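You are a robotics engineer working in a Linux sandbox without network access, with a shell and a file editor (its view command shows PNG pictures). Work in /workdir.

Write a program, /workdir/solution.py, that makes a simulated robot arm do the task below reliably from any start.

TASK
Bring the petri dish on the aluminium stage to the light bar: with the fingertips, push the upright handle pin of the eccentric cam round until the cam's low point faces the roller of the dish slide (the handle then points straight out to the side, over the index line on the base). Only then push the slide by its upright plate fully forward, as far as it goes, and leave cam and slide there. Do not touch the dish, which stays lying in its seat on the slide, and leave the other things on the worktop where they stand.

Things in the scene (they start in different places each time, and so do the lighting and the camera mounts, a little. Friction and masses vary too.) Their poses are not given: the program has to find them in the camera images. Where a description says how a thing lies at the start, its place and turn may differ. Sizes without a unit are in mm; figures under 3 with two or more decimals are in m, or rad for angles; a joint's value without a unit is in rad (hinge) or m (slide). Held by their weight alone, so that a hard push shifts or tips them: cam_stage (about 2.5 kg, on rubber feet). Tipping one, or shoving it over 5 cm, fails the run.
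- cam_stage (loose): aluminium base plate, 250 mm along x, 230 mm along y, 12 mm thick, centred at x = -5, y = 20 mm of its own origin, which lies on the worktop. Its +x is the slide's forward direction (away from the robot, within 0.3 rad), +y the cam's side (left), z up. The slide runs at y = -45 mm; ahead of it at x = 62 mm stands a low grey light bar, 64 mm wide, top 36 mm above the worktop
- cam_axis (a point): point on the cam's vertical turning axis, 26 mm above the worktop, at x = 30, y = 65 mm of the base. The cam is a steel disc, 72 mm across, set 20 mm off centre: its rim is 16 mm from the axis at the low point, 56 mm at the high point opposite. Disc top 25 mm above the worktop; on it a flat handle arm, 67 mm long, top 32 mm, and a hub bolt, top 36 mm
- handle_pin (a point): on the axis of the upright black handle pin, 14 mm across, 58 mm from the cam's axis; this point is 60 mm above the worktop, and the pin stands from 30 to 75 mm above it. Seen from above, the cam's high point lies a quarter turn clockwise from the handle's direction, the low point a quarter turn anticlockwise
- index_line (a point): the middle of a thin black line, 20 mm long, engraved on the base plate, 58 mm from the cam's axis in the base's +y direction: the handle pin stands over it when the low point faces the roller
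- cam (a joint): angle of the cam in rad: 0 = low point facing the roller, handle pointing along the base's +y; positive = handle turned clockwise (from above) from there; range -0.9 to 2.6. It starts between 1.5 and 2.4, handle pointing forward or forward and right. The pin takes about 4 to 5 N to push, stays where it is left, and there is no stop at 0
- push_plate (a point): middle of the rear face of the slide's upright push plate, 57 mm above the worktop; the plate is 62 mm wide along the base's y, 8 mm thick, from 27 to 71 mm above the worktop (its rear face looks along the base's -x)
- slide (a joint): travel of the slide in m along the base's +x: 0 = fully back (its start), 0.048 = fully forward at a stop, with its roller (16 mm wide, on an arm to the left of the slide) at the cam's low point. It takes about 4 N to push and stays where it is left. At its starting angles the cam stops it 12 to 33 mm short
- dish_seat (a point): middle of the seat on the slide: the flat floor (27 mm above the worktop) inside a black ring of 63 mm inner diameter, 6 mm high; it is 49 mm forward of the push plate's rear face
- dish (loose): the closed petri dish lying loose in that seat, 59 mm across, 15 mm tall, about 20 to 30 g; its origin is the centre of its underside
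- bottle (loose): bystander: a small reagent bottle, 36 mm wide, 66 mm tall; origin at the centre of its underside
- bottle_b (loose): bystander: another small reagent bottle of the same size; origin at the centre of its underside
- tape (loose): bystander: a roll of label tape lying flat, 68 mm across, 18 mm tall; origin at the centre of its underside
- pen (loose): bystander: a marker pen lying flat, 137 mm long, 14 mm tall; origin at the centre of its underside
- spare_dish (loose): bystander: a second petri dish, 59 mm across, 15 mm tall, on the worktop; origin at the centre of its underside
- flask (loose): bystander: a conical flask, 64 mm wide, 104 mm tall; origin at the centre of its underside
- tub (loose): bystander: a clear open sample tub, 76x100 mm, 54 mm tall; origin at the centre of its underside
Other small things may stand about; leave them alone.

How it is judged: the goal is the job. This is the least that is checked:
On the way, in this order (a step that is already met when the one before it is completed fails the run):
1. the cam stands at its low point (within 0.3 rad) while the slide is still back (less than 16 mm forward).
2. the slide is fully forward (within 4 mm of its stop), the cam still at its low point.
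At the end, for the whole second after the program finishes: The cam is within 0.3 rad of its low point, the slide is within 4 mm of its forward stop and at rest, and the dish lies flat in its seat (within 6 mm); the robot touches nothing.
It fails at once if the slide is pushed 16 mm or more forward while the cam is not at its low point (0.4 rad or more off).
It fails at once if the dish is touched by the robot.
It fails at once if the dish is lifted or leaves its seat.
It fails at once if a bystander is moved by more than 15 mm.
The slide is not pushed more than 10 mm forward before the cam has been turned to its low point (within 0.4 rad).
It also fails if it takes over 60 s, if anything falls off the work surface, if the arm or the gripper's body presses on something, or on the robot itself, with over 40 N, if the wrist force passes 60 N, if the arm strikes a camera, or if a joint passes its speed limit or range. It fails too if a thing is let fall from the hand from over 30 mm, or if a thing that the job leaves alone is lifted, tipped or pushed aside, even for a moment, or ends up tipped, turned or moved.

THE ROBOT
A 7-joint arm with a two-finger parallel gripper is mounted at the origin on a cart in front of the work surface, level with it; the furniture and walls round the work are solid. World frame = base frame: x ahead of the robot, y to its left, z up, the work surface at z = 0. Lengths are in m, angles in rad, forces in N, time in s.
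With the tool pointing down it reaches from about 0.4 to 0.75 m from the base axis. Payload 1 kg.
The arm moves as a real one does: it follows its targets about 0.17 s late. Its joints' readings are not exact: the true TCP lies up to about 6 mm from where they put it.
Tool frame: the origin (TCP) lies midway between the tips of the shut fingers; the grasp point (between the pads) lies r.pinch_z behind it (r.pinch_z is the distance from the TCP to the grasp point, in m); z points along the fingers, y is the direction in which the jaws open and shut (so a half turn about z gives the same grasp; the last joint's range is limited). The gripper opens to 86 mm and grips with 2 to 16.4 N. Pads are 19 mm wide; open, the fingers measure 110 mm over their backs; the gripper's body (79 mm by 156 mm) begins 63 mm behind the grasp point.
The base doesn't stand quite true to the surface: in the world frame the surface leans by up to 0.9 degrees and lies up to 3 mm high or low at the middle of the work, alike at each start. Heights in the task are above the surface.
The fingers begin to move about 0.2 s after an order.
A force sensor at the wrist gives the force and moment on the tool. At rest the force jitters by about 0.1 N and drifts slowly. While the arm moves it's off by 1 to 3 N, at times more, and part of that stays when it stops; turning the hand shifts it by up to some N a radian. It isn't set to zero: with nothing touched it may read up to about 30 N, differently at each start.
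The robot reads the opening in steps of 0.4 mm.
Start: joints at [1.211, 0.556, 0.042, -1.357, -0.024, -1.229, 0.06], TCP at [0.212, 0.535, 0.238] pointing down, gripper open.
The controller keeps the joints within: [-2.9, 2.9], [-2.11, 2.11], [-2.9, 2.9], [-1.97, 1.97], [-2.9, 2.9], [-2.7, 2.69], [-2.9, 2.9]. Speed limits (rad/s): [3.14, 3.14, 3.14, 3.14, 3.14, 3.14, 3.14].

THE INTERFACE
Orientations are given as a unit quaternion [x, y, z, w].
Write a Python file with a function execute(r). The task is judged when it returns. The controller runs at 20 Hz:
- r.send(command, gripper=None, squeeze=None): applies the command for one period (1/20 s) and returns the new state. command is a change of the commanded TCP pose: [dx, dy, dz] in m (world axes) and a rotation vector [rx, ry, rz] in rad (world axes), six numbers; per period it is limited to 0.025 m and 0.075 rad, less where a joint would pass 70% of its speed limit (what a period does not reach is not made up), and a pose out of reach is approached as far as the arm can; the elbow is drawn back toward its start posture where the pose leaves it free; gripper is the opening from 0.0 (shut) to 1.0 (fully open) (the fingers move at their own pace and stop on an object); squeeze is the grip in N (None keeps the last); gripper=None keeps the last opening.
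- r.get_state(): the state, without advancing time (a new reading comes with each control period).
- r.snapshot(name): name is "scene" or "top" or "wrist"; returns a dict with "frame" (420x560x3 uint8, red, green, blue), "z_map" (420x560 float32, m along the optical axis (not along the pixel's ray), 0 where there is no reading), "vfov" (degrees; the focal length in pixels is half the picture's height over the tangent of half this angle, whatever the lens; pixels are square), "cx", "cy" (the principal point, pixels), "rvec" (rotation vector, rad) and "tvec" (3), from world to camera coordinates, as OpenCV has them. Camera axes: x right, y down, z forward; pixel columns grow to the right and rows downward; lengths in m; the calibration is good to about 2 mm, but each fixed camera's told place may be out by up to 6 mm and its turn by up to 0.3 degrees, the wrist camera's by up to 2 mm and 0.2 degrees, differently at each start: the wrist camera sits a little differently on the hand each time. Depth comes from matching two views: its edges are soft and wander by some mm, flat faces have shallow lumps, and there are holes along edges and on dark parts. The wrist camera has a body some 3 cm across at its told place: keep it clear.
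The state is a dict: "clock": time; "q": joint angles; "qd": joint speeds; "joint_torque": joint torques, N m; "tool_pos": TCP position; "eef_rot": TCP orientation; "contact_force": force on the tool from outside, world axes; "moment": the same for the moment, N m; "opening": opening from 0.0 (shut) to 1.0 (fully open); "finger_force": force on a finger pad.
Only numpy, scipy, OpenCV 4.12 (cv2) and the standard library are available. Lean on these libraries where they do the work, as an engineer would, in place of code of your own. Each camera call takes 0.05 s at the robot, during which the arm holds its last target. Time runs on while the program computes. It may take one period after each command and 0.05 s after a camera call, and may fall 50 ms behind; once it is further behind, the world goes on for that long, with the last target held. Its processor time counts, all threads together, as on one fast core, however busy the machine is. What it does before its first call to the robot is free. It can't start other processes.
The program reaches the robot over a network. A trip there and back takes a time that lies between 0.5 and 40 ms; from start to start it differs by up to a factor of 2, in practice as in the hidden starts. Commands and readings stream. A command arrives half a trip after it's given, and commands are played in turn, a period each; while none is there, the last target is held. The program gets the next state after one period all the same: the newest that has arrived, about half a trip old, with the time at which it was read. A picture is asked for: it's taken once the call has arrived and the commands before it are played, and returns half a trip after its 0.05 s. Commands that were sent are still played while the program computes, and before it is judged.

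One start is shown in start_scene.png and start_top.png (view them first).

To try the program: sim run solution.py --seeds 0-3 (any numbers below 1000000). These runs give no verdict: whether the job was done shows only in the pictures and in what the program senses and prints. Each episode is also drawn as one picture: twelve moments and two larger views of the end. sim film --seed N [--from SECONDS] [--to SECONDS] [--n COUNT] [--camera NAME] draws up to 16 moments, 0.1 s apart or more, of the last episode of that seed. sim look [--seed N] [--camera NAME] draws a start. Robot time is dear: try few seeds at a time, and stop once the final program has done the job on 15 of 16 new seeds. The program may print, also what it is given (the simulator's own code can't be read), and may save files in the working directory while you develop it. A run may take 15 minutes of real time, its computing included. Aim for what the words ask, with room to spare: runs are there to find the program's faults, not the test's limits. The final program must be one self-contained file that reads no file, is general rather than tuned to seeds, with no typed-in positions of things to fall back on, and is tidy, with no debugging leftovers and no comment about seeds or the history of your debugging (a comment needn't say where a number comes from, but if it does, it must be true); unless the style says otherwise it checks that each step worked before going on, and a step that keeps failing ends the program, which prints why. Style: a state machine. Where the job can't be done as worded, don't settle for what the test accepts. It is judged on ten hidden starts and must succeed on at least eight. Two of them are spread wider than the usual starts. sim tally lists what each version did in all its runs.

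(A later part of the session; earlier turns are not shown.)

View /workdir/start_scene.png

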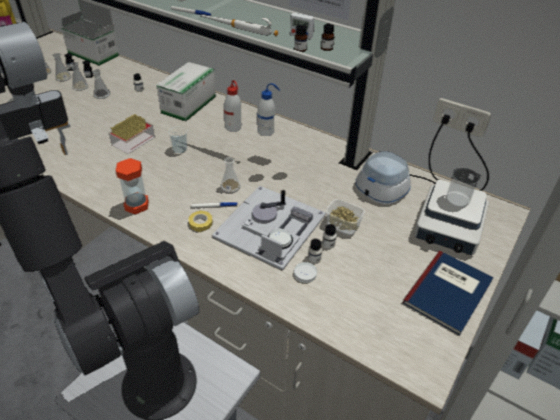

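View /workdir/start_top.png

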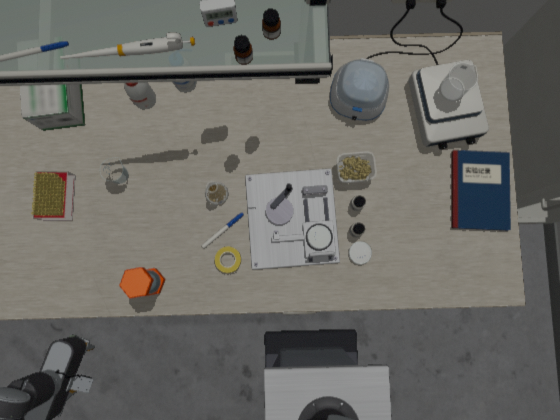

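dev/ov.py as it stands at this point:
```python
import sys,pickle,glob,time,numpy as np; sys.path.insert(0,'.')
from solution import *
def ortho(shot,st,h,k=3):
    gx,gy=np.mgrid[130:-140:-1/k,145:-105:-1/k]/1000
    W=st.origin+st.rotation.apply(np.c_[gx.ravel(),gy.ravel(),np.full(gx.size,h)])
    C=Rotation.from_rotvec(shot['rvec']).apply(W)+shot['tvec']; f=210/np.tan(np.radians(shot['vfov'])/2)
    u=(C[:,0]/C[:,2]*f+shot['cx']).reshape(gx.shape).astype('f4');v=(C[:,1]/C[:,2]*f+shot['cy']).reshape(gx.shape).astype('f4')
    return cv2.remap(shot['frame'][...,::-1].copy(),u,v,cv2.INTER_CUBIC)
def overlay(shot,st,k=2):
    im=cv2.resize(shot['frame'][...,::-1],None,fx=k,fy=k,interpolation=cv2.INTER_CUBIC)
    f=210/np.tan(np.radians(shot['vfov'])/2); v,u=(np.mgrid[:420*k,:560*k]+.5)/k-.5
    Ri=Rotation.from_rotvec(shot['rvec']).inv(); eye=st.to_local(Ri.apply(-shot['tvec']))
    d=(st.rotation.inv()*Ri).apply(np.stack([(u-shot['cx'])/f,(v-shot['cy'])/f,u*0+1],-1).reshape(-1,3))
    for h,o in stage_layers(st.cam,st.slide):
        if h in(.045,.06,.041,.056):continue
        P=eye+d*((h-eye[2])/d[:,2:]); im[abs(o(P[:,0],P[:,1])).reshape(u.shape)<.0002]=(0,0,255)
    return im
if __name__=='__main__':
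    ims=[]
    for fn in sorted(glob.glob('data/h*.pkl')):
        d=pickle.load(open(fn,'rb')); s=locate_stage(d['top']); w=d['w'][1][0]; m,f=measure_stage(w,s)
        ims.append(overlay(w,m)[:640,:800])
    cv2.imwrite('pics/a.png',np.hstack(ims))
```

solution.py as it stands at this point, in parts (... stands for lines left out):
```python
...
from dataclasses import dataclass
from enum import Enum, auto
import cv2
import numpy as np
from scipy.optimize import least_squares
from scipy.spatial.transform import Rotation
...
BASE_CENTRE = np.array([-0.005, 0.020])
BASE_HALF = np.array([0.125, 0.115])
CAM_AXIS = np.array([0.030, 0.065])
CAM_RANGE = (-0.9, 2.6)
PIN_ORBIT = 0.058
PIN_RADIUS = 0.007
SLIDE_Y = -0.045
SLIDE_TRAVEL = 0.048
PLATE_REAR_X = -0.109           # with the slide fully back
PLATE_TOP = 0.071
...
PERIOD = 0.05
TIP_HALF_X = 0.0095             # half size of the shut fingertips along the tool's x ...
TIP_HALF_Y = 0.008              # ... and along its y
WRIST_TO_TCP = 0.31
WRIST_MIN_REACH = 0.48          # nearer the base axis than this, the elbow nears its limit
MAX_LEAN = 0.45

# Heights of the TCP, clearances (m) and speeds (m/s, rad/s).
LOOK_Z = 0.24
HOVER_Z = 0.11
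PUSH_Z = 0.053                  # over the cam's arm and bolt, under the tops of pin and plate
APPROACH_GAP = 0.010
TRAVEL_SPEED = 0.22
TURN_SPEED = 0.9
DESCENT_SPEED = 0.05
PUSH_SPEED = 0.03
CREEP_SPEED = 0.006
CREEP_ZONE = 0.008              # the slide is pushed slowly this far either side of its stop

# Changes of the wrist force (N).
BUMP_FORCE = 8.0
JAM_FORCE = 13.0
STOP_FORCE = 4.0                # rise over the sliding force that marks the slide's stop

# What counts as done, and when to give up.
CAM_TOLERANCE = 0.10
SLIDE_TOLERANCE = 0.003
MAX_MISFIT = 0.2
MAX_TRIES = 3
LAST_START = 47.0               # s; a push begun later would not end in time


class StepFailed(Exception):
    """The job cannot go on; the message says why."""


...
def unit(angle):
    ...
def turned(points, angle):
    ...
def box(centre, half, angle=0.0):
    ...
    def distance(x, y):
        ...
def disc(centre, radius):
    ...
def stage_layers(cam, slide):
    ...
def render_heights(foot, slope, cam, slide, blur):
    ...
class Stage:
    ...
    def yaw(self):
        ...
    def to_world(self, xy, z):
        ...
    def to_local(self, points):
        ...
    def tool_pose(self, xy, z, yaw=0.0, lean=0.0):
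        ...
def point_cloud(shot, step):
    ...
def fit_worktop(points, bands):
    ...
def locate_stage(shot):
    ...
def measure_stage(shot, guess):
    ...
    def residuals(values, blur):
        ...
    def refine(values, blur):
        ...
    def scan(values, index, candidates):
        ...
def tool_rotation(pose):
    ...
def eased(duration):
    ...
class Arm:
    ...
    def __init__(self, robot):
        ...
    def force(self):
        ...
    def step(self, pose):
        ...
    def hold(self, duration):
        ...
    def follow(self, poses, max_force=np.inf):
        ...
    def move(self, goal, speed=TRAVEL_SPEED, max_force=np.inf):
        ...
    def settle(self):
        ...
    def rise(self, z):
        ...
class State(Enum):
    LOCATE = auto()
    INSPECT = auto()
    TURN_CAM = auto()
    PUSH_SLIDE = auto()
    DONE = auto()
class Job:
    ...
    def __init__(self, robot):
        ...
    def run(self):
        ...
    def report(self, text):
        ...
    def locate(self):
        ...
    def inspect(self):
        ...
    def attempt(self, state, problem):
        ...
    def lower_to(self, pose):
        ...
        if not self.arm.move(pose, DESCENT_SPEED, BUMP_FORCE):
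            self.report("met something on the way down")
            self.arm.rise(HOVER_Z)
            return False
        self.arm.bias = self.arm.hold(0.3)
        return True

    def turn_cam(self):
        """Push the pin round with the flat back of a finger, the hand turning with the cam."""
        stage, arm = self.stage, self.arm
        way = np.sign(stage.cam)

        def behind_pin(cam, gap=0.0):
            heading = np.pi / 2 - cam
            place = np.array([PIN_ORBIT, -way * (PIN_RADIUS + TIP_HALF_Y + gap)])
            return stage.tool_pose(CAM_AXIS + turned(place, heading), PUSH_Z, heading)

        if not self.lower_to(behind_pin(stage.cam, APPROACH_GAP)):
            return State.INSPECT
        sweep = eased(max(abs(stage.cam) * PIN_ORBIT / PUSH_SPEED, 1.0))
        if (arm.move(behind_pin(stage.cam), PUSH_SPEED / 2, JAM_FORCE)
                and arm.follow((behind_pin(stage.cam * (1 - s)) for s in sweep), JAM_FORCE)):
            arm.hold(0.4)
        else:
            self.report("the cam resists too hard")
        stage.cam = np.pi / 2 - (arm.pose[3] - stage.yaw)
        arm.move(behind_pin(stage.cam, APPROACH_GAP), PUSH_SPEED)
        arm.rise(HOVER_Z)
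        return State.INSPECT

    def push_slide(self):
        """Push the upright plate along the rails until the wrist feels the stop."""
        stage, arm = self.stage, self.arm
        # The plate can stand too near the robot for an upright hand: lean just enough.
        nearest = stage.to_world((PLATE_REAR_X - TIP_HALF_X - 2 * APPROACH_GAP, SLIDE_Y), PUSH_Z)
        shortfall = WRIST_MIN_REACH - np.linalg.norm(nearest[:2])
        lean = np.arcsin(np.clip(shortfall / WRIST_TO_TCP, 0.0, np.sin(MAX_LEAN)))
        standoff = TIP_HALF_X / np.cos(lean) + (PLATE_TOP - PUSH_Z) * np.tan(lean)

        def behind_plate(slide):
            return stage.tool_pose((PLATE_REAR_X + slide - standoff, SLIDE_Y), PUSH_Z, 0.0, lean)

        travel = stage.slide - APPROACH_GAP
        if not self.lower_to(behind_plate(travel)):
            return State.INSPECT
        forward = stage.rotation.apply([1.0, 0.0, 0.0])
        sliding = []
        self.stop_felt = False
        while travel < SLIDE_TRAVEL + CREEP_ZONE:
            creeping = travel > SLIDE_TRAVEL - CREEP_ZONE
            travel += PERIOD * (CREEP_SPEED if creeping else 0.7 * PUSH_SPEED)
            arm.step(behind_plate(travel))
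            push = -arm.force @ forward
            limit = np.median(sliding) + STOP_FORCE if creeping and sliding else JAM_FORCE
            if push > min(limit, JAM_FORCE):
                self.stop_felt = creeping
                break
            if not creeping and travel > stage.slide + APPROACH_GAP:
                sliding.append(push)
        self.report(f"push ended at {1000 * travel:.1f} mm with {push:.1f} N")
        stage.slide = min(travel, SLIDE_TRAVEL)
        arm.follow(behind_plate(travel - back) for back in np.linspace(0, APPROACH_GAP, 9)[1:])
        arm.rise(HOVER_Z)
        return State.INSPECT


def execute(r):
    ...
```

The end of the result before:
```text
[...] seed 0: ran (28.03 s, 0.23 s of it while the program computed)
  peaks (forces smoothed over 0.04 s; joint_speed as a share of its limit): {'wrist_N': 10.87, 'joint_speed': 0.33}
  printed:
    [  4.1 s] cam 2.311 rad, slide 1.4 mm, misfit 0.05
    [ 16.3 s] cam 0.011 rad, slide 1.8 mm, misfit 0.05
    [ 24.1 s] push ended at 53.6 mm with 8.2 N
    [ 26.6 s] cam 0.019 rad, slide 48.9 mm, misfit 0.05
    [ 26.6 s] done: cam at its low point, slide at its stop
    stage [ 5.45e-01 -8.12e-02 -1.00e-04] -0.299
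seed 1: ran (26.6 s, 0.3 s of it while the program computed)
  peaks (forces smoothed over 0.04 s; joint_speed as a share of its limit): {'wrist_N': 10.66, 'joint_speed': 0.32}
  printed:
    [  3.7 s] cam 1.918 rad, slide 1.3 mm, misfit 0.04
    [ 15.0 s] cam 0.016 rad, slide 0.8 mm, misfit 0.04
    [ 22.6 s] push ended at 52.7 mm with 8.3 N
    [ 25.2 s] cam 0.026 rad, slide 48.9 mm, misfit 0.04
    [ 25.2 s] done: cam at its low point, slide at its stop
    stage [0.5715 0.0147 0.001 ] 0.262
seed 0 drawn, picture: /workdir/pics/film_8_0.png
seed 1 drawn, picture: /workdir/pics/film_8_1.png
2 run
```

```bash
cd /workdir; cat > dev/lg.py <<'E'
import sys,pickle,glob,numpy as np,cv2; sys.path.insert(0,'.'); sys.path.insert(0,'dev')
from solution import *
from ov import overlay
np.set_printoptions(precision=1,suppress=True,linewidth=200)
ims=[]
for fn in sorted(glob.glob('data/r*.pkl'))[-int(sys.argv[1]):]:
    log,shots=pickle.load(open(fn,'rb')); print(fn, 'maxq',np.abs([l[0]['q'] for l in log]).max(0).round(2).tolist())
    for i,(s,p,b,(o,q),tr) in enumerate(log):
        st=Stage(o,Rotation.from_quat(q),0,0); L=st.to_local(s['tool_pos']); C=st.to_local(p[:3])
        if L[2]<.058 and (i%6==0 or (tr['PUSH_SLIDE'] and i%2==0 and C[0]>-.085)) and len(sys.argv)>2:
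            print('%.2f'%s['clock'],L*1000,C*1000,'%.2f %.2f'%(p[3]-st.yaw,p[4]),st.rotation.inv().apply(s['contact_force']-b))
    w=[x for n,x in shots if n=='wrist'][-1]; st.slide=.048; m,f=measure_stage(w,st); ims.append(overlay(w,m))
cv2.imwrite('pics/a.png',np.hstack(ims[:2]))
E
python3 dev/lg.py 2 v
```

View /workdir/pics/a.png

View /workdir/pics/film_8_0.png

```text
data/r1799217316.33.pkl maxq [1.21, 0.9, 0.29, 1.81, 0.27, 1.26, 1.42]
6.38 [76.2 19.9 56.7] [76.1 21.8 54.2] -0.35 0.00 [-0.5 -0.1 -0.5]
6.68 [76.4 19.8 51.8] [76.  21.8 53. ] -0.35 0.00 [-0.  -0.4 -0.2]
6.98 [76.1 20.5 50.5] [76.7 23.6 53. ] -0.35 0.00 [ 0.1  0.  -0.1]
7.28 [77.3 23.1 50.1] [78.8 29.3 53. ] -0.35 0.00 [-0.2 -0.4 -0.2]
7.58 [78.3 28.7 49.6] [79.6 31.4 53. ] -0.34 0.00 [-0.4  0.1 -0. ]
7.88 [78.9 29.4 49.7] [81.4 34.2 53. ] -0.29 0.00 [-1.1 -4.6 -3. ]
8.18 [82.3 35.9 50.5] [84.6 40.3 53. ] -0.17 0.00 [-1.2 -4.6 -4.8]
8.48 [86.1 43.6 51.4] [87.8 49.4 53. ] -0.01 0.00 [-2.1 -4.1 -4.3]
8.78 [89.4 53.5 52. ] [89.8 60.9 53. ] 0.18 0.00 [-1.3 -5.  -4.3]
9.08 [90.4 65.7 52.4] [89.2 73.9 53. ] 0.40 0.00 [ 0.1 -5.7 -4.4]
9.38 [88.9 78.8 52.7] [85.7 87.1 53. ] 0.63 0.00 [ 0.3 -5.1 -4.9]
9.68 [84.8 91.5 53.4] [79.3 99.1 53. ] 0.86 0.00 [ 2.7 -5.4 -4.4]
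9.98 [ 78.4 102.7  54. ] [ 70.8 108.8  53. ] 1.07 0.00 [ 3.6 -4.  -4.6]
10.28 [ 70.4 111.5  54.3] [ 61.8 115.8  53. ] 1.26 0.00 [ 4.8 -4.5 -4. ]
10.58 [ 62.6 117.6  54.6] [ 53.7 120.   53. ] 1.42 0.00 [ 5.2 -2.5 -4.6]
10.88 [ 57.  120.9  54.7] [ 47.7 122.2  53. ] 1.52 0.00 [ 5.6 -0.9 -5. ]
11.18 [ 51.  123.2  54.5] [ 45.1 123.   53. ] 1.57 0.00 [ 5.7 -0.   1.4]
11.48 [ 47.5 123.9  54.4] [ 45. 123.  53.] 1.57 0.00 [6.3 2.1 4. ]
11.78 [ 45.1 124.   54.3] [ 48.9 123.   53. ] 1.57 0.00 [4.1 2.  1.7]
12.08 [ 51.2 120.3  51.3] [ 55.1 123.   57.8] 1.57 0.00 [ 1.6  0.  -1.1]
17.83 [-130.8  -45.5   57.2] [-129.3  -45.    54.2] 0.00 0.09 [ 0.1  0.3 -0.1]
18.13 [-130.6  -45.6   52.2] [-129.3  -45.    53. ] 0.00 0.09 [-0.1 -0.  -0. ]
18.43 [-131.   -44.8   50.8] [-125.1  -45.    53. ] 0.00 0.09 [-0.2 -0.1 -0.1]
18.73 [-123.3  -45.3   51.4] [-118.8  -45.    53. ] 0.00 0.09 [-0.2 -0.6 -0.1]
19.03 [-120.5  -45.5   51.4] [-112.5  -45.    53. ] 0.00 0.09 [-5.   1.1  2.5]
19.33 [-111.1  -45.5   51.4] [-106.2  -45.    53. ] 0.00 0.09 [-4.2  0.9  0.4]
19.63 [-104.1  -45.5   51.4] [-99.9 -45.   53. ] 0.00 0.09 [-4.5  0.5 -1.4]
19.93 [-97.5 -45.5  51.5] [-93.6 -45.   53. ] 0.00 0.09 [-4.4 -0.4 -3.1]
20.23 [-90.8 -45.3  51.8] [-87.3 -45.   53. ] 0.00 0.09 [-4.1 -0.8 -3.6]
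20.43 [-86.3 -45.1  52. ] [-83.1 -45.   53. ] 0.00 0.09 [-3.8 -1.7 -3.8]
20.53 [-84.4 -45.1  52. ] [-81. -45.  53.] 0.00 0.09 [-4.1 -1.7 -2.7]
20.63 [-82.3 -45.1  51.9] [-79.7 -45.   53. ] 0.00 0.09 [-4.3 -2.  -2.5]
20.73 [-81.1 -45.1  51.9] [-79.1 -45.   53. ] 0.00 0.09 [-4.2 -1.6 -2. ]
20.83 [-80.5 -45.1  51.9] [-78.5 -45.   53. ] 0.00 0.09 [-4.4 -1.6 -1.9]
20.93 [-79.9 -45.1  51.9] [-77.9 -45.   53. ] 0.00 0.09 [-4.2 -1.2 -2.1]
21.03 [-79.3 -45.1  51.9] [-77.3 -45.   53. ] 0.00 0.09 [-4.2 -0.8 -1.9]
21.13 [-78.7 -45.1  51.9] [-76.7 -45.   53. ] 0.00 0.09 [-4.2 -0.6 -1.8]
21.23 [-78.1 -45.1  51.9] [-76.1 -45.   53. ] 0.00 0.09 [-4.2 -0.5 -1.8]
21.33 [-77.5 -45.1  51.9] [-75.5 -45.   53. ] 0.00 0.09 [-4.  -0.3 -1.5]
21.43 [-76.9 -45.1  51.9] [-74.9 -45.   53. ] 0.00 0.09 [-4.1 -0.1 -1.2]
21.53 [-76.3 -45.1  51.9] [-74.3 -45.   53. ] 0.00 0.09 [-4.3  0.2 -1. ]
21.63 [-75.7 -45.1  51.8] [-73.7 -45.   53. ] 0.00 0.09 [-4. -0. -1.]
21.73 [-75.1 -45.1  51.8] [-73.1 -45.   53. ] 0.00 0.09 [-4.2  0.1 -0.7]
21.83 [-74.5 -45.1  51.8] [-72.5 -45.   53. ] 0.00 0.09 [-4.   0.5 -0.7]
21.93 [-73.9 -45.1  51.8] [-71.9 -45.   53. ] 0.00 0.09 [-4.   0.7 -1.2]
22.03 [-73.9 -45.1  51.8] [-71.3 -45.   53. ] 0.00 0.09 [-4.9  0.9 -0.6]
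22.13 [-73.9 -45.1  51.8] [-70.7 -45.   53. ] 0.00 0.09 [-5.4  1.1  0. ]
22.23 [-74.  -45.1  51.8] [-70.1 -45.   53. ] 0.00 0.09 [-6.   1.   0.5]
22.33 [-74.  -45.1  51.8] [-69.5 -45.   53. ] 0.00 0.09 [-6.6  1.2  1.1]
22.43 [-74.  -45.1  51.8] [-68.9 -45.   53. ] 0.00 0.09 [-7.1  1.1  1.4]
22.53 [-74.  -45.1  51.8] [-68.3 -45.   53. ] 0.00 0.09 [-7.7  1.4  1.9]
22.63 [-74.  -45.1  51.8] [-67.7 -45.   53. ] 0.00 0.09 [-8.3  1.4  2.4]
22.73 [-74.  -45.1  51.8] [-68.6 -45.   53. ] 0.00 0.09 [-8.5  1.5  2.6]
22.83 [-74.  -45.1  51.8] [-71.1 -45.   53. ] 0.00 0.09 [-8.4  2.   3.1]
22.93 [-74.  -45.1  51.7] [-73.6 -45.   53. ] 0.00 0.09 [-7.4  2.9  5.8]
23.03 [-74.  -45.4  51.1] [-76.1 -45.   53. ] 0.00 0.09 [-6.   2.4  6.9]
23.13 [-74.1 -45.6  50.6] [-77.3 -45.   54.1] 0.00 0.09 [-3.7  1.7  3.1]
23.23 [-73.9 -45.8  52. ] [-77.3 -45.   61.9] 0.00 0.09 [-0.9  0.1 -1.8]
data/r1799217318.14.pkl maxq [1.21, 0.87, 0.33, 1.82, 0.31, 1.25, 1.07]
6.90 [56.1  6.9 57.1] [55.9  7.4 54.2] -0.74 0.00 [-0.4  0.   0.8]
7.20 [56.3  6.8 51.8] [55.9  7.4 53. ] -0.74 0.00 [-0.2  0.3  0. ]
7.50 [56.1  7.1 50.1] [57.3  8.9 53. ] -0.74 0.00 [ 0.4 -0.3  0.1]
7.80 [58.7 11.  51.1] [61.3 13.3 53. ] -0.74 0.00 [ 0.2  0.3 -0. ]
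8.10 [62.7 13.9 53.1] [62.9 14.9 53. ] -0.74 0.00 [-0.2 -0.1  0.6]
8.40 [63.2 13.6 52.1] [65.2 16.5 53. ] -0.69 0.00 [-2.7 -2.1  3.4]
8.70 [67.7 17.  52. ] [69.8 20.3 53. ] -0.59 0.00 [-3.8 -3.1  4.7]
9.00 [73.6 22.5 51.8] [75.7 26.3 53. ] -0.45 0.00 [-3.6 -3.5  4.9]
9.30 [79.5 29.5 51.6] [81.8 34.9 53. ] -0.27 0.00 [-3.5 -3.4  3.6]
9.60 [85.1 38.6 51.4] [86.8 45.9 53. ] -0.07 0.00 [-1.9 -3.8  4.3]
9.90 [89.2 49.9 51.4] [89.6 58.7 53. ] 0.15 0.00 [-3.2 -3.7  2.4]
10.20 [91.1 62.6 51.3] [89.5 72.4 53. ] 0.38 0.00 [-2.  -3.7  1.4]
10.50 [92.1 76.2 50.9] [86.2 85.8 53. ] 0.61 0.00 [-0.4 -4.1  1. ]
10.80 [90.  88.  50.1] [80.2 97.7 53. ] 0.83 0.00 [ 1.6 -3.9  3.7]
11.10 [85.2 98.5 50.2] [ 72.3 107.4  53. ] 1.04 0.00 [ 4.3 -2.   1.3]
11.40 [ 77.6 108.9  50.3] [ 63.8 114.4  53. ] 1.22 0.00 [4.9 0.1 0.5]
11.70 [ 69.5 116.4  50.3] [ 55.9 119.   53. ] 1.38 0.00 [4.7 1.2 0.6]
12.00 [ 62.2 121.4  50.3] [ 49.5 121.6  53. ] 1.49 0.00 [ 4.5  1.4 -0.2]
12.30 [ 53.3 125.2  50.3] [ 45.8 122.8  53. ] 1.56 0.00 [ 3.3  2.5 -0.6]
12.60 [ 48.1 126.6  50.4] [ 45. 123.  53.] 1.57 0.00 [ 4.2  4.6 -1.6]
12.90 [ 45.3 127.   50.4] [ 45. 123.  53.] 1.57 0.00 [ 3.9  5.  -1.7]
13.20 [ 50.  122.   53.1] [ 54.4 123.   53. ] 1.57 0.00 [-0.9  1.6  0.3]
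13.50 [ 52.7 122.3  57. ] [ 55.2 123.2  73.8] 1.57 0.00 [-1.4  2.1 -1.2]
19.25 [-132.5  -45.7   54.1] [-131.3  -45.    53. ] 0.00 0.24 [-0.4 -0.3 -0. ]
19.55 [-132.3  -45.6   52.2] [-131.3  -45.    53. ] 0.00 0.24 [ 0.1  0.1 -0.1]
19.85 [-130.5  -45.5   51.2] [-125.  -45.   53.] 0.00 0.24 [-0.1 -0.3 -0.3]
20.15 [-124.7  -45.3   51.7] [-118.7  -45.    53. ] 0.00 0.24 [-1.9  0.4  0.6]
20.45 [-117.6  -45.3   51.6] [-112.4  -45.    53. ] 0.00 0.24 [-4.1  0.9  0. ]
20.75 [-110.1  -45.3   51.7] [-106.1  -45.    53. ] 0.00 0.24 [-4.4  1.  -1.3]
21.05 [-103.5  -45.3   51.7] [-99.8 -45.   53. ] 0.00 0.24 [-4.4  1.3 -2.1]
21.35 [-97.  -45.4  51.9] [-93.5 -45.   53. ] 0.00 0.24 [-4.2  1.6 -1.8]
21.65 [-90.6 -45.5  51.9] [-87.2 -45.   53. ] 0.00 0.24 [-4.3  2.4 -2.1]
21.85 [-86.4 -45.5  52. ] [-83. -45.  53.] 0.00 0.24 [-3.6  2.3 -1.4]
21.95 [-84.6 -45.5  51.9] [-82.4 -45.   53. ] 0.00 0.24 [-3.9  2.2 -1.6]
22.05 [-83.7 -45.5  52. ] [-81.8 -45.   53. ] 0.00 0.24 [-4.2  2.1 -1.5]
22.15 [-83.  -45.5  52. ] [-81.2 -45.   53. ] 0.00 0.24 [-4.2  2.2 -1.8]
22.25 [-82.4 -45.6  52. ] [-80.6 -45.   53. ] 0.00 0.24 [-4.3  2.1 -1.7]
22.35 [-81.8 -45.5  52. ] [-80. -45.  53.] 0.00 0.24 [-4.2  2.6 -1.8]
22.45 [-81.2 -45.5  52. ] [-79.4 -45.   53. ] 0.00 0.24 [-4.1  2.5 -1.6]
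22.55 [-80.6 -45.6  52. ] [-78.8 -45.   53. ] 0.00 0.24 [-4.1  2.3 -1.9]
22.65 [-80.  -45.6  52. ] [-78.2 -45.   53. ] 0.00 0.24 [-4.1  2.3 -1.5]
22.75 [-79.4 -45.6  52. ] [-77.6 -45.   53. ] 0.00 0.24 [-4.   2.5 -1.7]
22.85 [-78.8 -45.6  52. ] [-77. -45.  53.] 0.00 0.24 [-3.9  2.8 -1.7]
22.95 [-78.2 -45.6  52. ] [-76.4 -45.   53. ] 0.00 0.24 [-4.2  2.7 -1.6]
23.05 [-77.6 -45.6  52. ] [-75.8 -45.   53. ] 0.00 0.24 [-4.2  2.3 -1.1]
23.15 [-77.  -45.6  52. ] [-75.2 -45.   53. ] 0.00 0.24 [-4.   2.6 -1.4]
23.25 [-76.4 -45.6  52. ] [-74.6 -45.   53. ] 0.00 0.24 [-4.1  2.5 -1.3]
23.35 [-76.3 -45.6  52. ] [-74. -45.  53.] 0.00 0.24 [-4.6  2.7 -1.2]
23.45 [-76.3 -45.6  52. ] [-73.4 -45.   53. ] 0.00 0.24 [-5.2  2.7 -0.8]
23.55 [-76.3 -45.6  52. ] [-72.8 -45.   53. ] 0.00 0.24 [-5.6  2.8 -0.5]
23.65 [-76.3 -45.6  52. ] [-72.2 -45.   53. ] 0.00 0.24 [-6.2  2.5 -0.3]
23.75 [-76.3 -45.6  52. ] [-71.6 -45.   53. ] 0.00 0.24 [-6.9  2.7  0. ]
23.85 [-76.3 -45.6  52. ] [-71. -45.  53.] 0.00 0.24 [-7.1  2.9  0.3]
23.95 [-76.3 -45.6  52. ] [-70.4 -45.   53. ] 0.00 0.24 [-7.5  2.9  0.5]
24.05 [-76.3 -45.6  52. ] [-69.8 -45.   53. ] 0.00 0.24 [-8.2  3.   0.7]
24.15 [-76.3 -45.6  52. ] [-70.7 -45.   53. ] 0.00 0.24 [-8.4  3.   1.3]
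24.25 [-76.3 -45.6  52. ] [-73.2 -45.   53. ] 0.00 0.24 [-8.3  2.9  1.3]
24.35 [-76.3 -45.6  51.9] [-75.7 -45.   53. ] 0.00 0.24 [-7.4  3.3  4.6]
24.45 [-76.4 -45.6  51.5] [-78.2 -45.   53. ] 0.00 0.24 [-5.8  3.6  8.6]
24.55 [-76.5 -46.   51.2] [-79.5 -45.   54.1] 0.00 0.24 [-3.7  3.1  4.2]
24.65 [-76.3 -46.8  52.2] [-79.4 -44.9  62.1] 0.00 0.24 [-2.4  0.7 -1.4]
```

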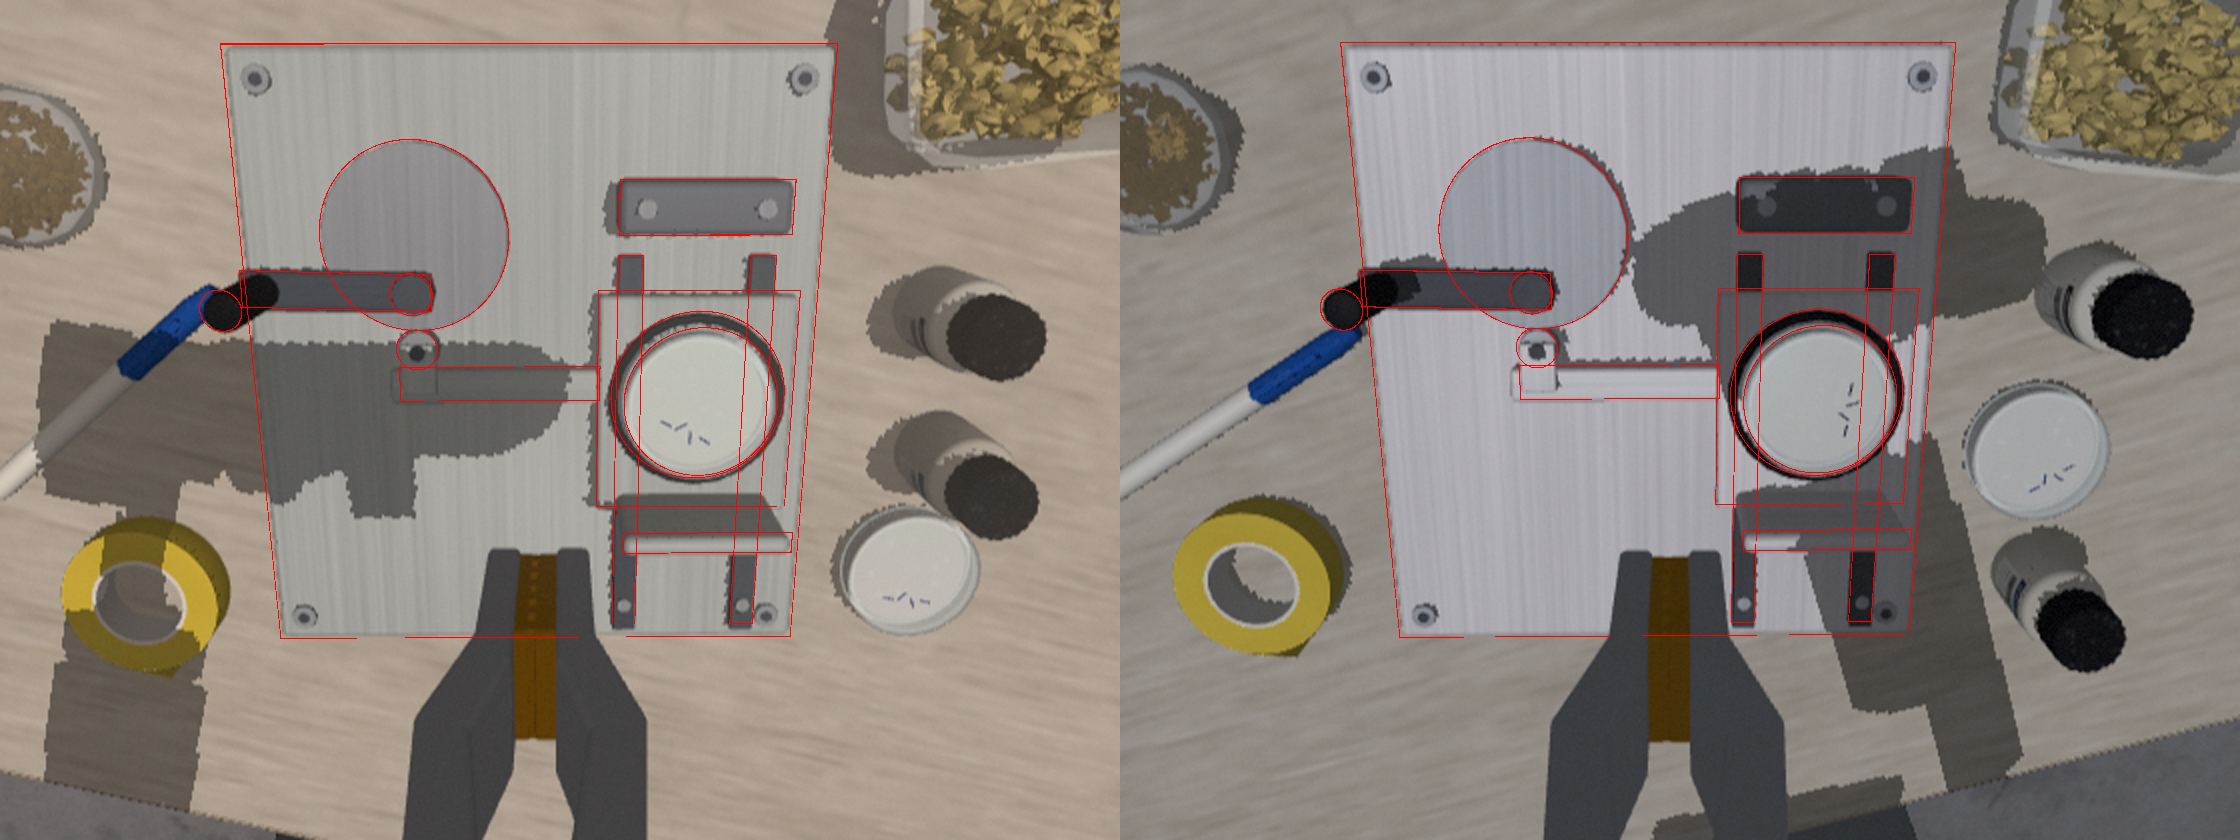

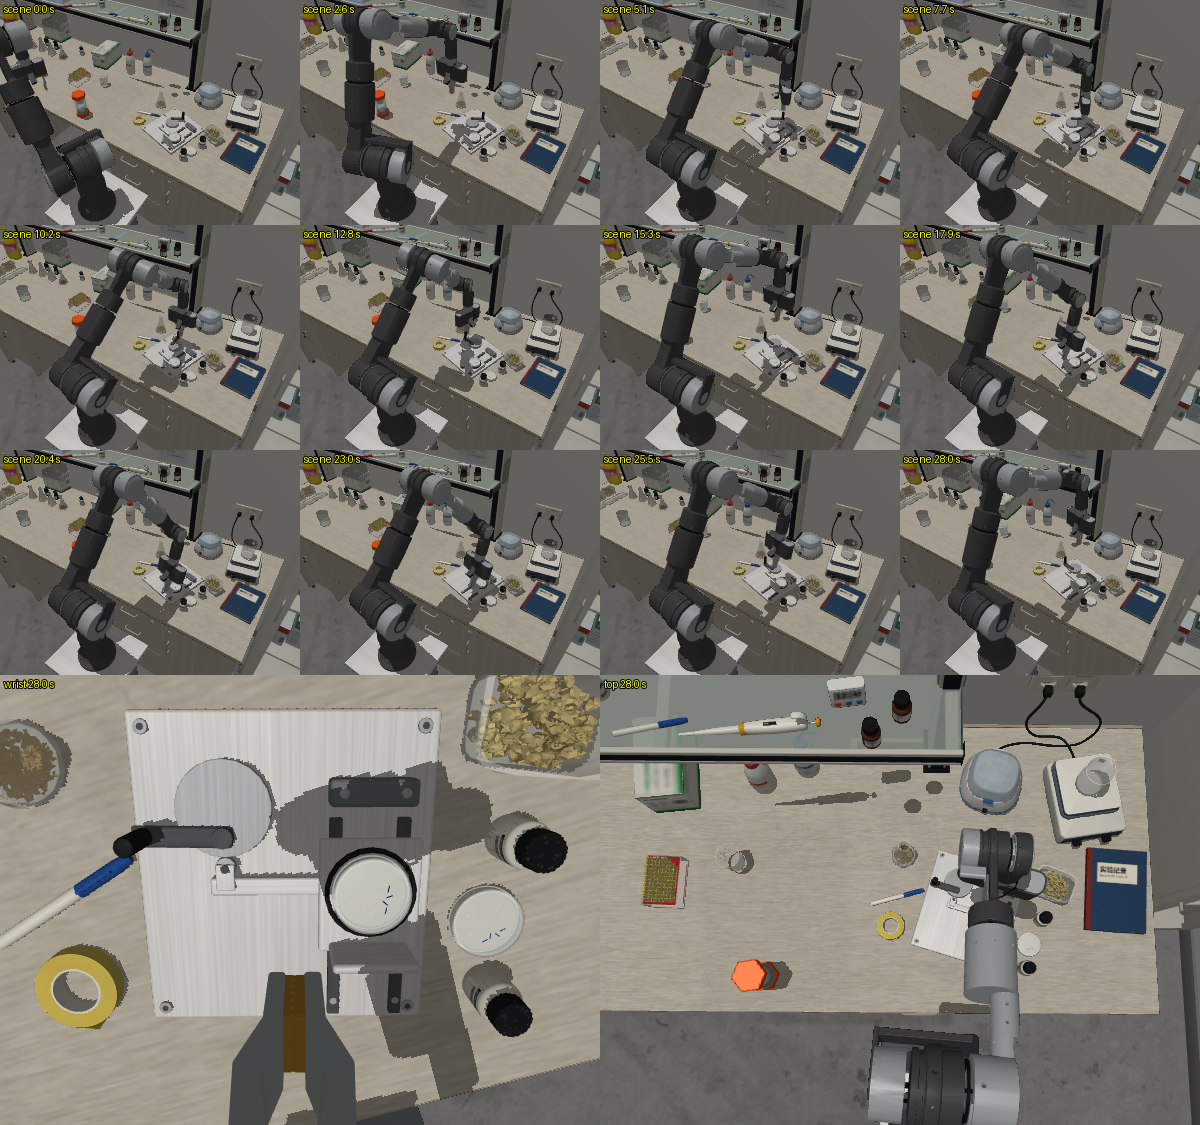

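```bash
cd /workdir; python3 - <<'E'
s=open('solution.py').read()
def rep(a,b):
    global s
    assert s.count(a)==1,a
    s=s.replace(a,b)
rep("PUSH_Z = 0.053 ","PUSH_Z = 0.055 ")
rep("LAST_START = 47.0","LAST_START = 45.0")
rep("""CREEP_ZONE = 0.008              # the slide is pushed slowly this far either side of its stop
""","""CREEP_ZONE = 0.008              # the slide is pushed slowly from this far before its stop
OVERTRAVEL = 0.016              # the arm is springy: its target may run this far past the stop
ORBIT_GAIN = 0.08               # share of the fingers' drift off the pin's orbit undone a period
MAX_ORBIT_TRIM = 0.006
""")
rep("while travel < SLIDE_TRAVEL + CREEP_ZONE","while travel < SLIDE_TRAVEL + OVERTRAVEL")
rep("""        def behind_pin(cam, gap=0.0):
            heading = np.pi / 2 - cam
            place = np.array([PIN_ORBIT, -way * (PIN_RADIUS + TIP_HALF_Y + gap)])
            return stage.tool_pose(CAM_AXIS + turned(place, heading), PUSH_Z, heading)

        if not self.lower_to(behind_pin(stage.cam, APPROACH_GAP)):
            return State.INSPECT
        sweep = eased(max(abs(stage.cam) * PIN_ORBIT / PUSH_SPEED, 1.0))
        if (arm.move(behind_pin(stage.cam), PUSH_SPEED / 2, JAM_FORCE)
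                and arm.follow((behind_pin(stage.cam * (1 - s)) for s in sweep), JAM_FORCE)):
            arm.hold(0.4)
        else:
            self.report("the cam resists too hard")
        stage.cam = np.pi / 2 - (arm.pose[3] - stage.yaw)
        arm.move(behind_pin(stage.cam, APPROACH_GAP), PUSH_SPEED)
        arm.rise(HOVER_Z)
        return State.INSPECT
""","""        standoff = PIN_RADIUS + TIP_HALF_Y

        def behind_pin(cam, gap=0.0, trim=0.0):
            heading = np.pi / 2 - cam
            place = np.array([PIN_ORBIT + trim, -way * (standoff + gap)])
            return stage.tool_pose(CAM_AXIS + turned(place, heading), PUSH_Z, heading)

        def sweep(start):
            \"\"\"Poses along the arc, trimmed to keep the pin in the middle of the finger.\"\"\"
            trim = 0.0
            for s in eased(max(abs(start) * PIN_ORBIT / PUSH_SPEED, 1.0)):
                radius = np.linalg.norm(stage.to_local(arm.state["tool_pos"])[:2] - CAM_AXIS)
                trim += ORBIT_GAIN * (np.hypot(PIN_ORBIT, standoff) - radius)
                trim = np.clip(trim, -MAX_ORBIT_TRIM, MAX_ORBIT_TRIM)
                stage.cam = start * (1 - s)
                yield behind_pin(stage.cam, trim=trim)

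        if not self.lower_to(behind_pin(stage.cam, APPROACH_GAP)):
            return State.INSPECT
        if (arm.move(behind_pin(stage.cam), PUSH_SPEED / 2, JAM_FORCE)
                and arm.follow(sweep(stage.cam), JAM_FORCE)):
            arm.hold(0.4)
        else:
            self.report("the cam resists too hard")
        self.back_off(behind_pin(stage.cam, APPROACH_GAP))
        return State.INSPECT
""")
rep("way = np.sign(stage.cam)\n\n","way = np.sign(stage.cam)\n")
rep("""        arm.follow(behind_plate(travel - back) for back in np.linspace(0, APPROACH_GAP, 9)[1:])
        arm.rise(HOVER_Z)
""","""        self.back_off(behind_plate(stage.slide - APPROACH_GAP))
""")
rep("""    def turn_cam(self):""","""    def back_off(self, pose):
        \"\"\"Come clear of the pushed part before going up, so as not to drag on it.\"\"\"
        self.arm.move(pose, PUSH_SPEED)
        self.arm.hold(0.4)
        self.arm.rise(HOVER_Z)

    def turn_cam(self):""")
open('solution.py','w').write(s)
E
cat > dev/t2.py <<'E'
import sys,pickle,glob,numpy as np; sys.path.insert(0,'.')
from solution import *
rng=np.random.default_rng(0)
for fn in sorted(glob.glob('data/r*.pkl'))[:2]:
    log,shots=pickle.load(open(fn,'rb')); g=locate_stage(shots[0][1])
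    for w in [x for n,x in shots if n=='wrist']:
        ref,_=measure_stage(w,g); out=[]
        for k in range(12):
            p=Stage(ref.origin+np.r_[.022*unit(rng.uniform(0,7)),0],ref.rotation*Rotation.from_euler('z',rng.uniform(-.1,.1)),rng.uniform(0,2.4),0.)
            m,f=measure_stage(w,p); out.append([np.linalg.norm(m.origin-ref.origin)*1e3,abs(m.cam-ref.cam),abs(m.slide-ref.slide)*1e3,f])
        print(ref.origin.round(4),round(ref.yaw,3),np.max(out,0).round(3))
    # stage blanked out: the locator should refuse
    t=dict(shots[0][1]); t['z_map']=t['z_map'].copy(); t['z_map'][140:290,230:410]=np.median(t['z_map'][140:290,230:410]); print(locate_stage(t))
E
python3 dev/t2.py
cat >> dev/tail.py <<'E'
_bo=Job.back_off
def bo(self,pose):
    self.robot.shots.append(('contact',self.robot.r.snapshot('wrist'))); _bo(self,pose)
Job.back_off=bo
E
cat solution.py dev/tail.py > dev/dbg.py
sed 's/stage.cam = start \* (1 - s)/stage.cam = start * (1 - s) - (0.25 * s if start > 1 else 0)/' dev/dbg.py > dev/over.py
sim run dev/dbg.py --seeds 1; sim run dev/over.py --seeds 3; python3 dev/lg.py 2 v | awk 'NR%2==1'
python3 - <<'E'
import pickle,glob,cv2,numpy as np
ims=[]
for fn in sorted(glob.glob('/workdir/data/r*.pkl'))[-2:]:
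    ims+=[x['frame'][120:,130:430,::-1] for n,x in pickle.load(open(fn,'rb'))[1] if n=='contact']
cv2.imwrite('/workdir/pics/b.png',np.hstack(ims))
E
```

View /workdir/pics/b.png

```text
[0.5715 0.0148 0.0011] 0.26 [0.185 0.004 0.149 0.104]
[0.5715 0.0146 0.0011] 0.26 [0.211 0.008 0.521 0.088]
[0.5715 0.0147 0.0011] 0.262 [0.132 0.013 0.221 0.084]
None
[ 5.453e-01 -8.120e-02 -1.000e-04] -0.3 [0.165 0.014 0.141 0.089]
[ 5.449e-01 -8.130e-02 -1.000e-04] -0.3 [0.169 0.01  0.342 0.095]
[ 5.45e-01 -8.12e-02 -1.00e-04] -0.299 [0.167 0.006 0.057 0.091]
None
seed 1: ran (27.5 s, 0.19 s of it while the program computed)
  peaks (forces smoothed over 0.04 s; joint_speed as a share of its limit): {'wrist_N': 11.22, 'joint_speed': 0.32}
  printed:
    [  3.6 s] cam 1.921 rad, slide 1.3 mm, misfit 0.04
    [ 15.2 s] cam 0.015 rad, slide 1.3 mm, misfit 0.04
    [ 22.9 s] push ended at 53.5 mm with 8.4 N
    [ 26.1 s] cam 0.003 rad, slide 48.6 mm, misfit 0.04
    [ 26.1 s] done: cam at its low point, slide at its stop
    stage [0.5716 0.0146 0.001 ] 0.26
seed 1 drawn, picture: /workdir/pics/film_9_1.png
1 run
seed 3: ran (38.97 s, 0.26 s of it while the program computed)
  peaks (forces smoothed over 0.04 s; joint_speed as a share of its limit): {'wrist_N': 11.44, 'joint_speed': 0.35}
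  printed:
    [  4.0 s] cam 2.182 rad, slide 0.7 mm, misfit 0.04
    [ 16.6 s] cam -0.108 rad, slide 0.6 mm, misfit 0.04
    [ 26.8 s] cam 0.052 rad, slide 0.8 mm, misfit 0.05
    [ 34.5 s] push ended at 52.5 mm with 8.5 N
    [ 37.6 s] cam 0.064 rad, slide 48.1 mm, misfit 0.04
    [ 37.6 s] done: cam at its low point, slide at its stop
    stage [ 0.5322 -0.0657 -0.0015] 0.043
seed 3 drawn, picture: /workdir/pics/film_10_3.png
1 run
data/r1799217507.71.pkl maxq [1.21, 0.9, 0.29, 1.81, 0.27, 1.26, 1.44]
6.51 [76.1 19.6 53.5] [75.9 21.6 55. ] -0.35 0.00 [ 0.2 -0.1 -0.1]
7.11 [77.3 23.5 51.9] [78.9 29.9 55. ] -0.35 0.00 [0.2 0.1 0.1]
7.71 [79.3 30.  52.1] [81.2 35.1 55. ] -0.27 0.00 [-1.  -4.7 -4.6]
8.31 [86.2 44.7 53.1] [87.5 51.  55. ] 0.02 0.00 [-1.1 -4.4 -5. ]
8.91 [89.3 67.7 53.9] [88.4 75.8 55. ] 0.44 0.00 [ 0.3 -5.4 -6. ]
9.51 [82.6 93.2 55. ] [ 78.  100.9  55. ] 0.89 0.00 [ 2.6 -4.9 -4.2]
10.11 [ 67.7 112.3  55.9] [ 60.4 116.5  55. ] 1.29 0.00 [ 4.8 -3.9 -3.5]
10.71 [ 55.  120.6  56.3] [ 47.  121.6  55. ] 1.54 0.00 [ 5.7 -1.3 -4.4]
11.31 [ 46.3 123.   56. ] [ 45.  121.7  55. ] 1.57 0.00 [6.4 2.5 2.8]
11.96 [ 53. 121.  53.] [ 55. 123.  55.] 1.57 0.00 [ 1.7 -0.1  0.1]
18.37 [-130.   -45.6   54.2] [-128.7  -45.    55. ] 0.00 0.09 [ 0.1 -0.3  0.1]
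18.97 [-122.6  -45.3   53.4] [-118.2  -45.    55. ] 0.00 0.09 [-0.2  0.1 -0.3]
19.57 [-110.5  -45.4   53.4] [-105.6  -45.    55. ] 0.00 0.09 [-4.3  1.6  0.2]
20.17 [-97.  -45.4  53.5] [-93. -45.  55.] 0.00 0.09 [-4.4  1.3 -2.9]
20.57 [-87.9 -45.3  53.9] [-84.6 -45.   55. ] 0.00 0.09 [-4.3 -1.  -3.7]
20.77 [-83.7 -45.2  54. ] [-80.4 -45.   55. ] 0.00 0.09 [-4.5 -1.2 -3.1]
20.97 [-80.4 -45.2  53.9] [-78.4 -45.   55. ] 0.00 0.09 [-4.1 -0.6 -2.9]
21.17 [-79.2 -45.2  53.9] [-77.2 -45.   55. ] 0.00 0.09 [-4.2 -0.2 -2.7]
21.37 [-78.1 -45.2  53.9] [-76. -45.  55.] 0.00 0.09 [-4.1  0.  -2.3]
21.57 [-76.8 -45.2  53.9] [-74.8 -45.   55. ] 0.00 0.09 [-4.3  0.3 -1.9]
21.77 [-75.7 -45.2  53.9] [-73.6 -45.   55. ] 0.00 0.09 [-4.2  0.7 -1.7]
21.97 [-74.5 -45.2  53.8] [-72.4 -45.   55. ] 0.00 0.09 [-4.4  1.  -1.8]
22.17 [-73.5 -45.2  53.8] [-71.2 -45.   55. ] 0.00 0.09 [-4.4  1.2 -1.3]
22.37 [-73.5 -45.2  53.8] [-70. -45.  55.] 0.00 0.09 [-5.8  1.6 -0.4]
22.57 [-73.5 -45.2  53.8] [-68.8 -45.   55. ] 0.00 0.09 [-6.8  1.8  0.4]
22.77 [-73.5 -45.2  53.8] [-67.6 -45.   55. ] 0.00 0.09 [-7.8  1.9  1.5]
23.02 [-73.6 -45.2  53.8] [-66.4 -45.   55. ] 0.00 0.09 [-9.1  2.2  2.6]
23.23 [-73.6 -45.2  53.8] [-71.1 -45.   55. ] 0.00 0.09 [-8.9  2.9  3. ]
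23.43 [-73.6 -45.6  52.7] [-79.1 -45.   55. ] 0.00 0.09 [-4.   2.4  4.2]
23.62 [-76.9 -45.8  52.9] [-81.9 -45.   55. ] 0.00 0.09 [-0.4 -0.2 -0. ]
23.82 [-80.8 -45.1  53.5] [-81.9 -45.   55. ] 0.00 0.09 [ 0.5 -0.2 -0.3]
24.02 [-82.1 -45.   53.8] [-81.9 -45.   56.1] 0.00 0.09 [ 0.3  0.4 -0.5]
data/r1799217624.18.pkl maxq [1.21, 0.84, 0.33, 1.81, 0.29, 1.23, 1.6]
7.18 [63.2 10.1 52.4] [63.5 11.7 55. ] -0.61 0.00 [ 0.  -0.1 -0. ]
7.78 [67.7 16.7 52.5] [68.9 19.4 55. ] -0.61 0.00 [-0.  -0.3 -0.1]
8.38 [70.2 19.8 52.3] [74.  25.2 55. ] -0.48 0.00 [-2.6 -4.8 -2.3]
8.98 [82.3 35.9 52.7] [84.5 42.2 55. ] -0.14 0.00 [ 0.2 -5.4 -5. ]
9.58 [92.9 60.2 55.7] [88.4 69.  55. ] 0.33 0.00 [-0.6 -5.1 -2.9]
10.18 [88.6 89.3 57. ] [76.9 94.8 55. ] 0.84 0.00 [ 4.1 -3.  -5.3]
10.78 [ 73.  112.3  57.9] [ 57.7 111.5  55. ] 1.31 0.00 [ 5.3  0.8 -5.1]
13.23 [ 41.8 125.9  54.4] [ 39.9 127.4  55. ] 1.82 0.00 [3.  0.1 2.2]
20.79 [ -0.7 120.1  54.9] [ -1.1 120.   55. ] 1.68 0.00 [ 0.2 -0.  -0.3]
21.39 [  6.4 120.9  54.7] [  7.7 120.9  55. ] 1.68 0.00 [-0.6  0.1  0.4]
21.99 [ 10.9 121.9  54.6] [ 11.5 121.6  55. ] 1.63 0.00 [-4.6  1.1  1.4]
22.59 [ 15.7 123.   54.7] [ 15.  122.6  55. ] 1.57 0.00 [-4.3  1.2  0.4]
23.24 [ 15.8 123.1  54.5] [  7.  122.9  55. ] 1.57 0.00 [-2.2  1.9  2.3]
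23.84 [  7.  123.2  55.6] [  5.  123.   59.1] 1.57 0.00 [ 0.6  0.9 -0.4]
30.26 [-132.8  -45.    53.6] [-128.4  -45.    55. ] 0.00 0.22 [-0.2 -0.   0.1]
30.86 [-123.2  -44.5   53.7] [-115.8  -45.    55. ] 0.00 0.22 [-4.5  1.3  0.6]
31.46 [-107.   -44.7   53.9] [-103.2  -45.    55. ] 0.00 0.22 [-4.2  2.1 -2.1]
32.06 [-94.1 -45.   54. ] [-90.6 -45.   55. ] 0.00 0.22 [-4.3  2.8 -1.7]
32.46 [-85.8 -44.9  54. ] [-82.2 -45.   55. ] 0.00 0.22 [-4.7  2.5 -1.4]
32.66 [-83. -45.  54.] [-81. -45.  55.] 0.00 0.22 [-4.3  2.5 -1.4]
32.86 [-81.7 -45.2  54.1] [-79.8 -45.   55. ] 0.00 0.22 [-4.3  2.8 -1.3]
33.06 [-80.5 -45.1  54.1] [-78.6 -45.   55. ] 0.00 0.22 [-4.   2.9 -1.2]
33.26 [-79.3 -45.2  54.2] [-77.4 -45.   55. ] 0.00 0.22 [-4.   2.8 -1.2]
33.46 [-78.1 -45.4  54.2] [-76.2 -45.   55. ] 0.00 0.22 [-4.2  2.4 -1.4]
33.66 [-77.2 -45.5  54.3] [-75. -45.  55.] 0.00 0.22 [-4.5  2.9 -0.9]
33.86 [-77.2 -45.4  54.3] [-73.8 -45.   55. ] 0.00 0.22 [-5.6  3.1  0.2]
34.06 [-77.2 -45.4  54.3] [-72.6 -45.   55. ] 0.00 0.22 [-6.5  3.   0.6]
34.26 [-77.2 -45.4  54.3] [-71.4 -45.   55. ] 0.00 0.22 [-7.4  3.1  1.1]
34.46 [-77.2 -45.4  54.3] [-70.2 -45.   55. ] 0.00 0.22 [-8.5  3.3  1.9]
34.71 [-77.3 -45.4  54.3] [-73. -45.  55.] 0.00 0.22 [-8.9  3.8  2.5]
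34.91 [-77.5 -45.9  53.2] [-81.2 -45.   55. ] 0.00 0.22 [-4.8  3.1  6. ]
35.11 [-78.5 -47.   52.5] [-84.3 -45.   55. ] 0.00 0.22 [ 0.5 -0.1 -0.3]
35.31 [-83.4 -46.4  53.7] [-84.3 -45.   55. ] 0.00 0.22 [-0.3 -0.  -0. ]
35.51 [-84.8 -46.4  54.2] [-84.3 -45.   56.1] 0.00 0.22 [-0.2 -0.1 -0.3]
```

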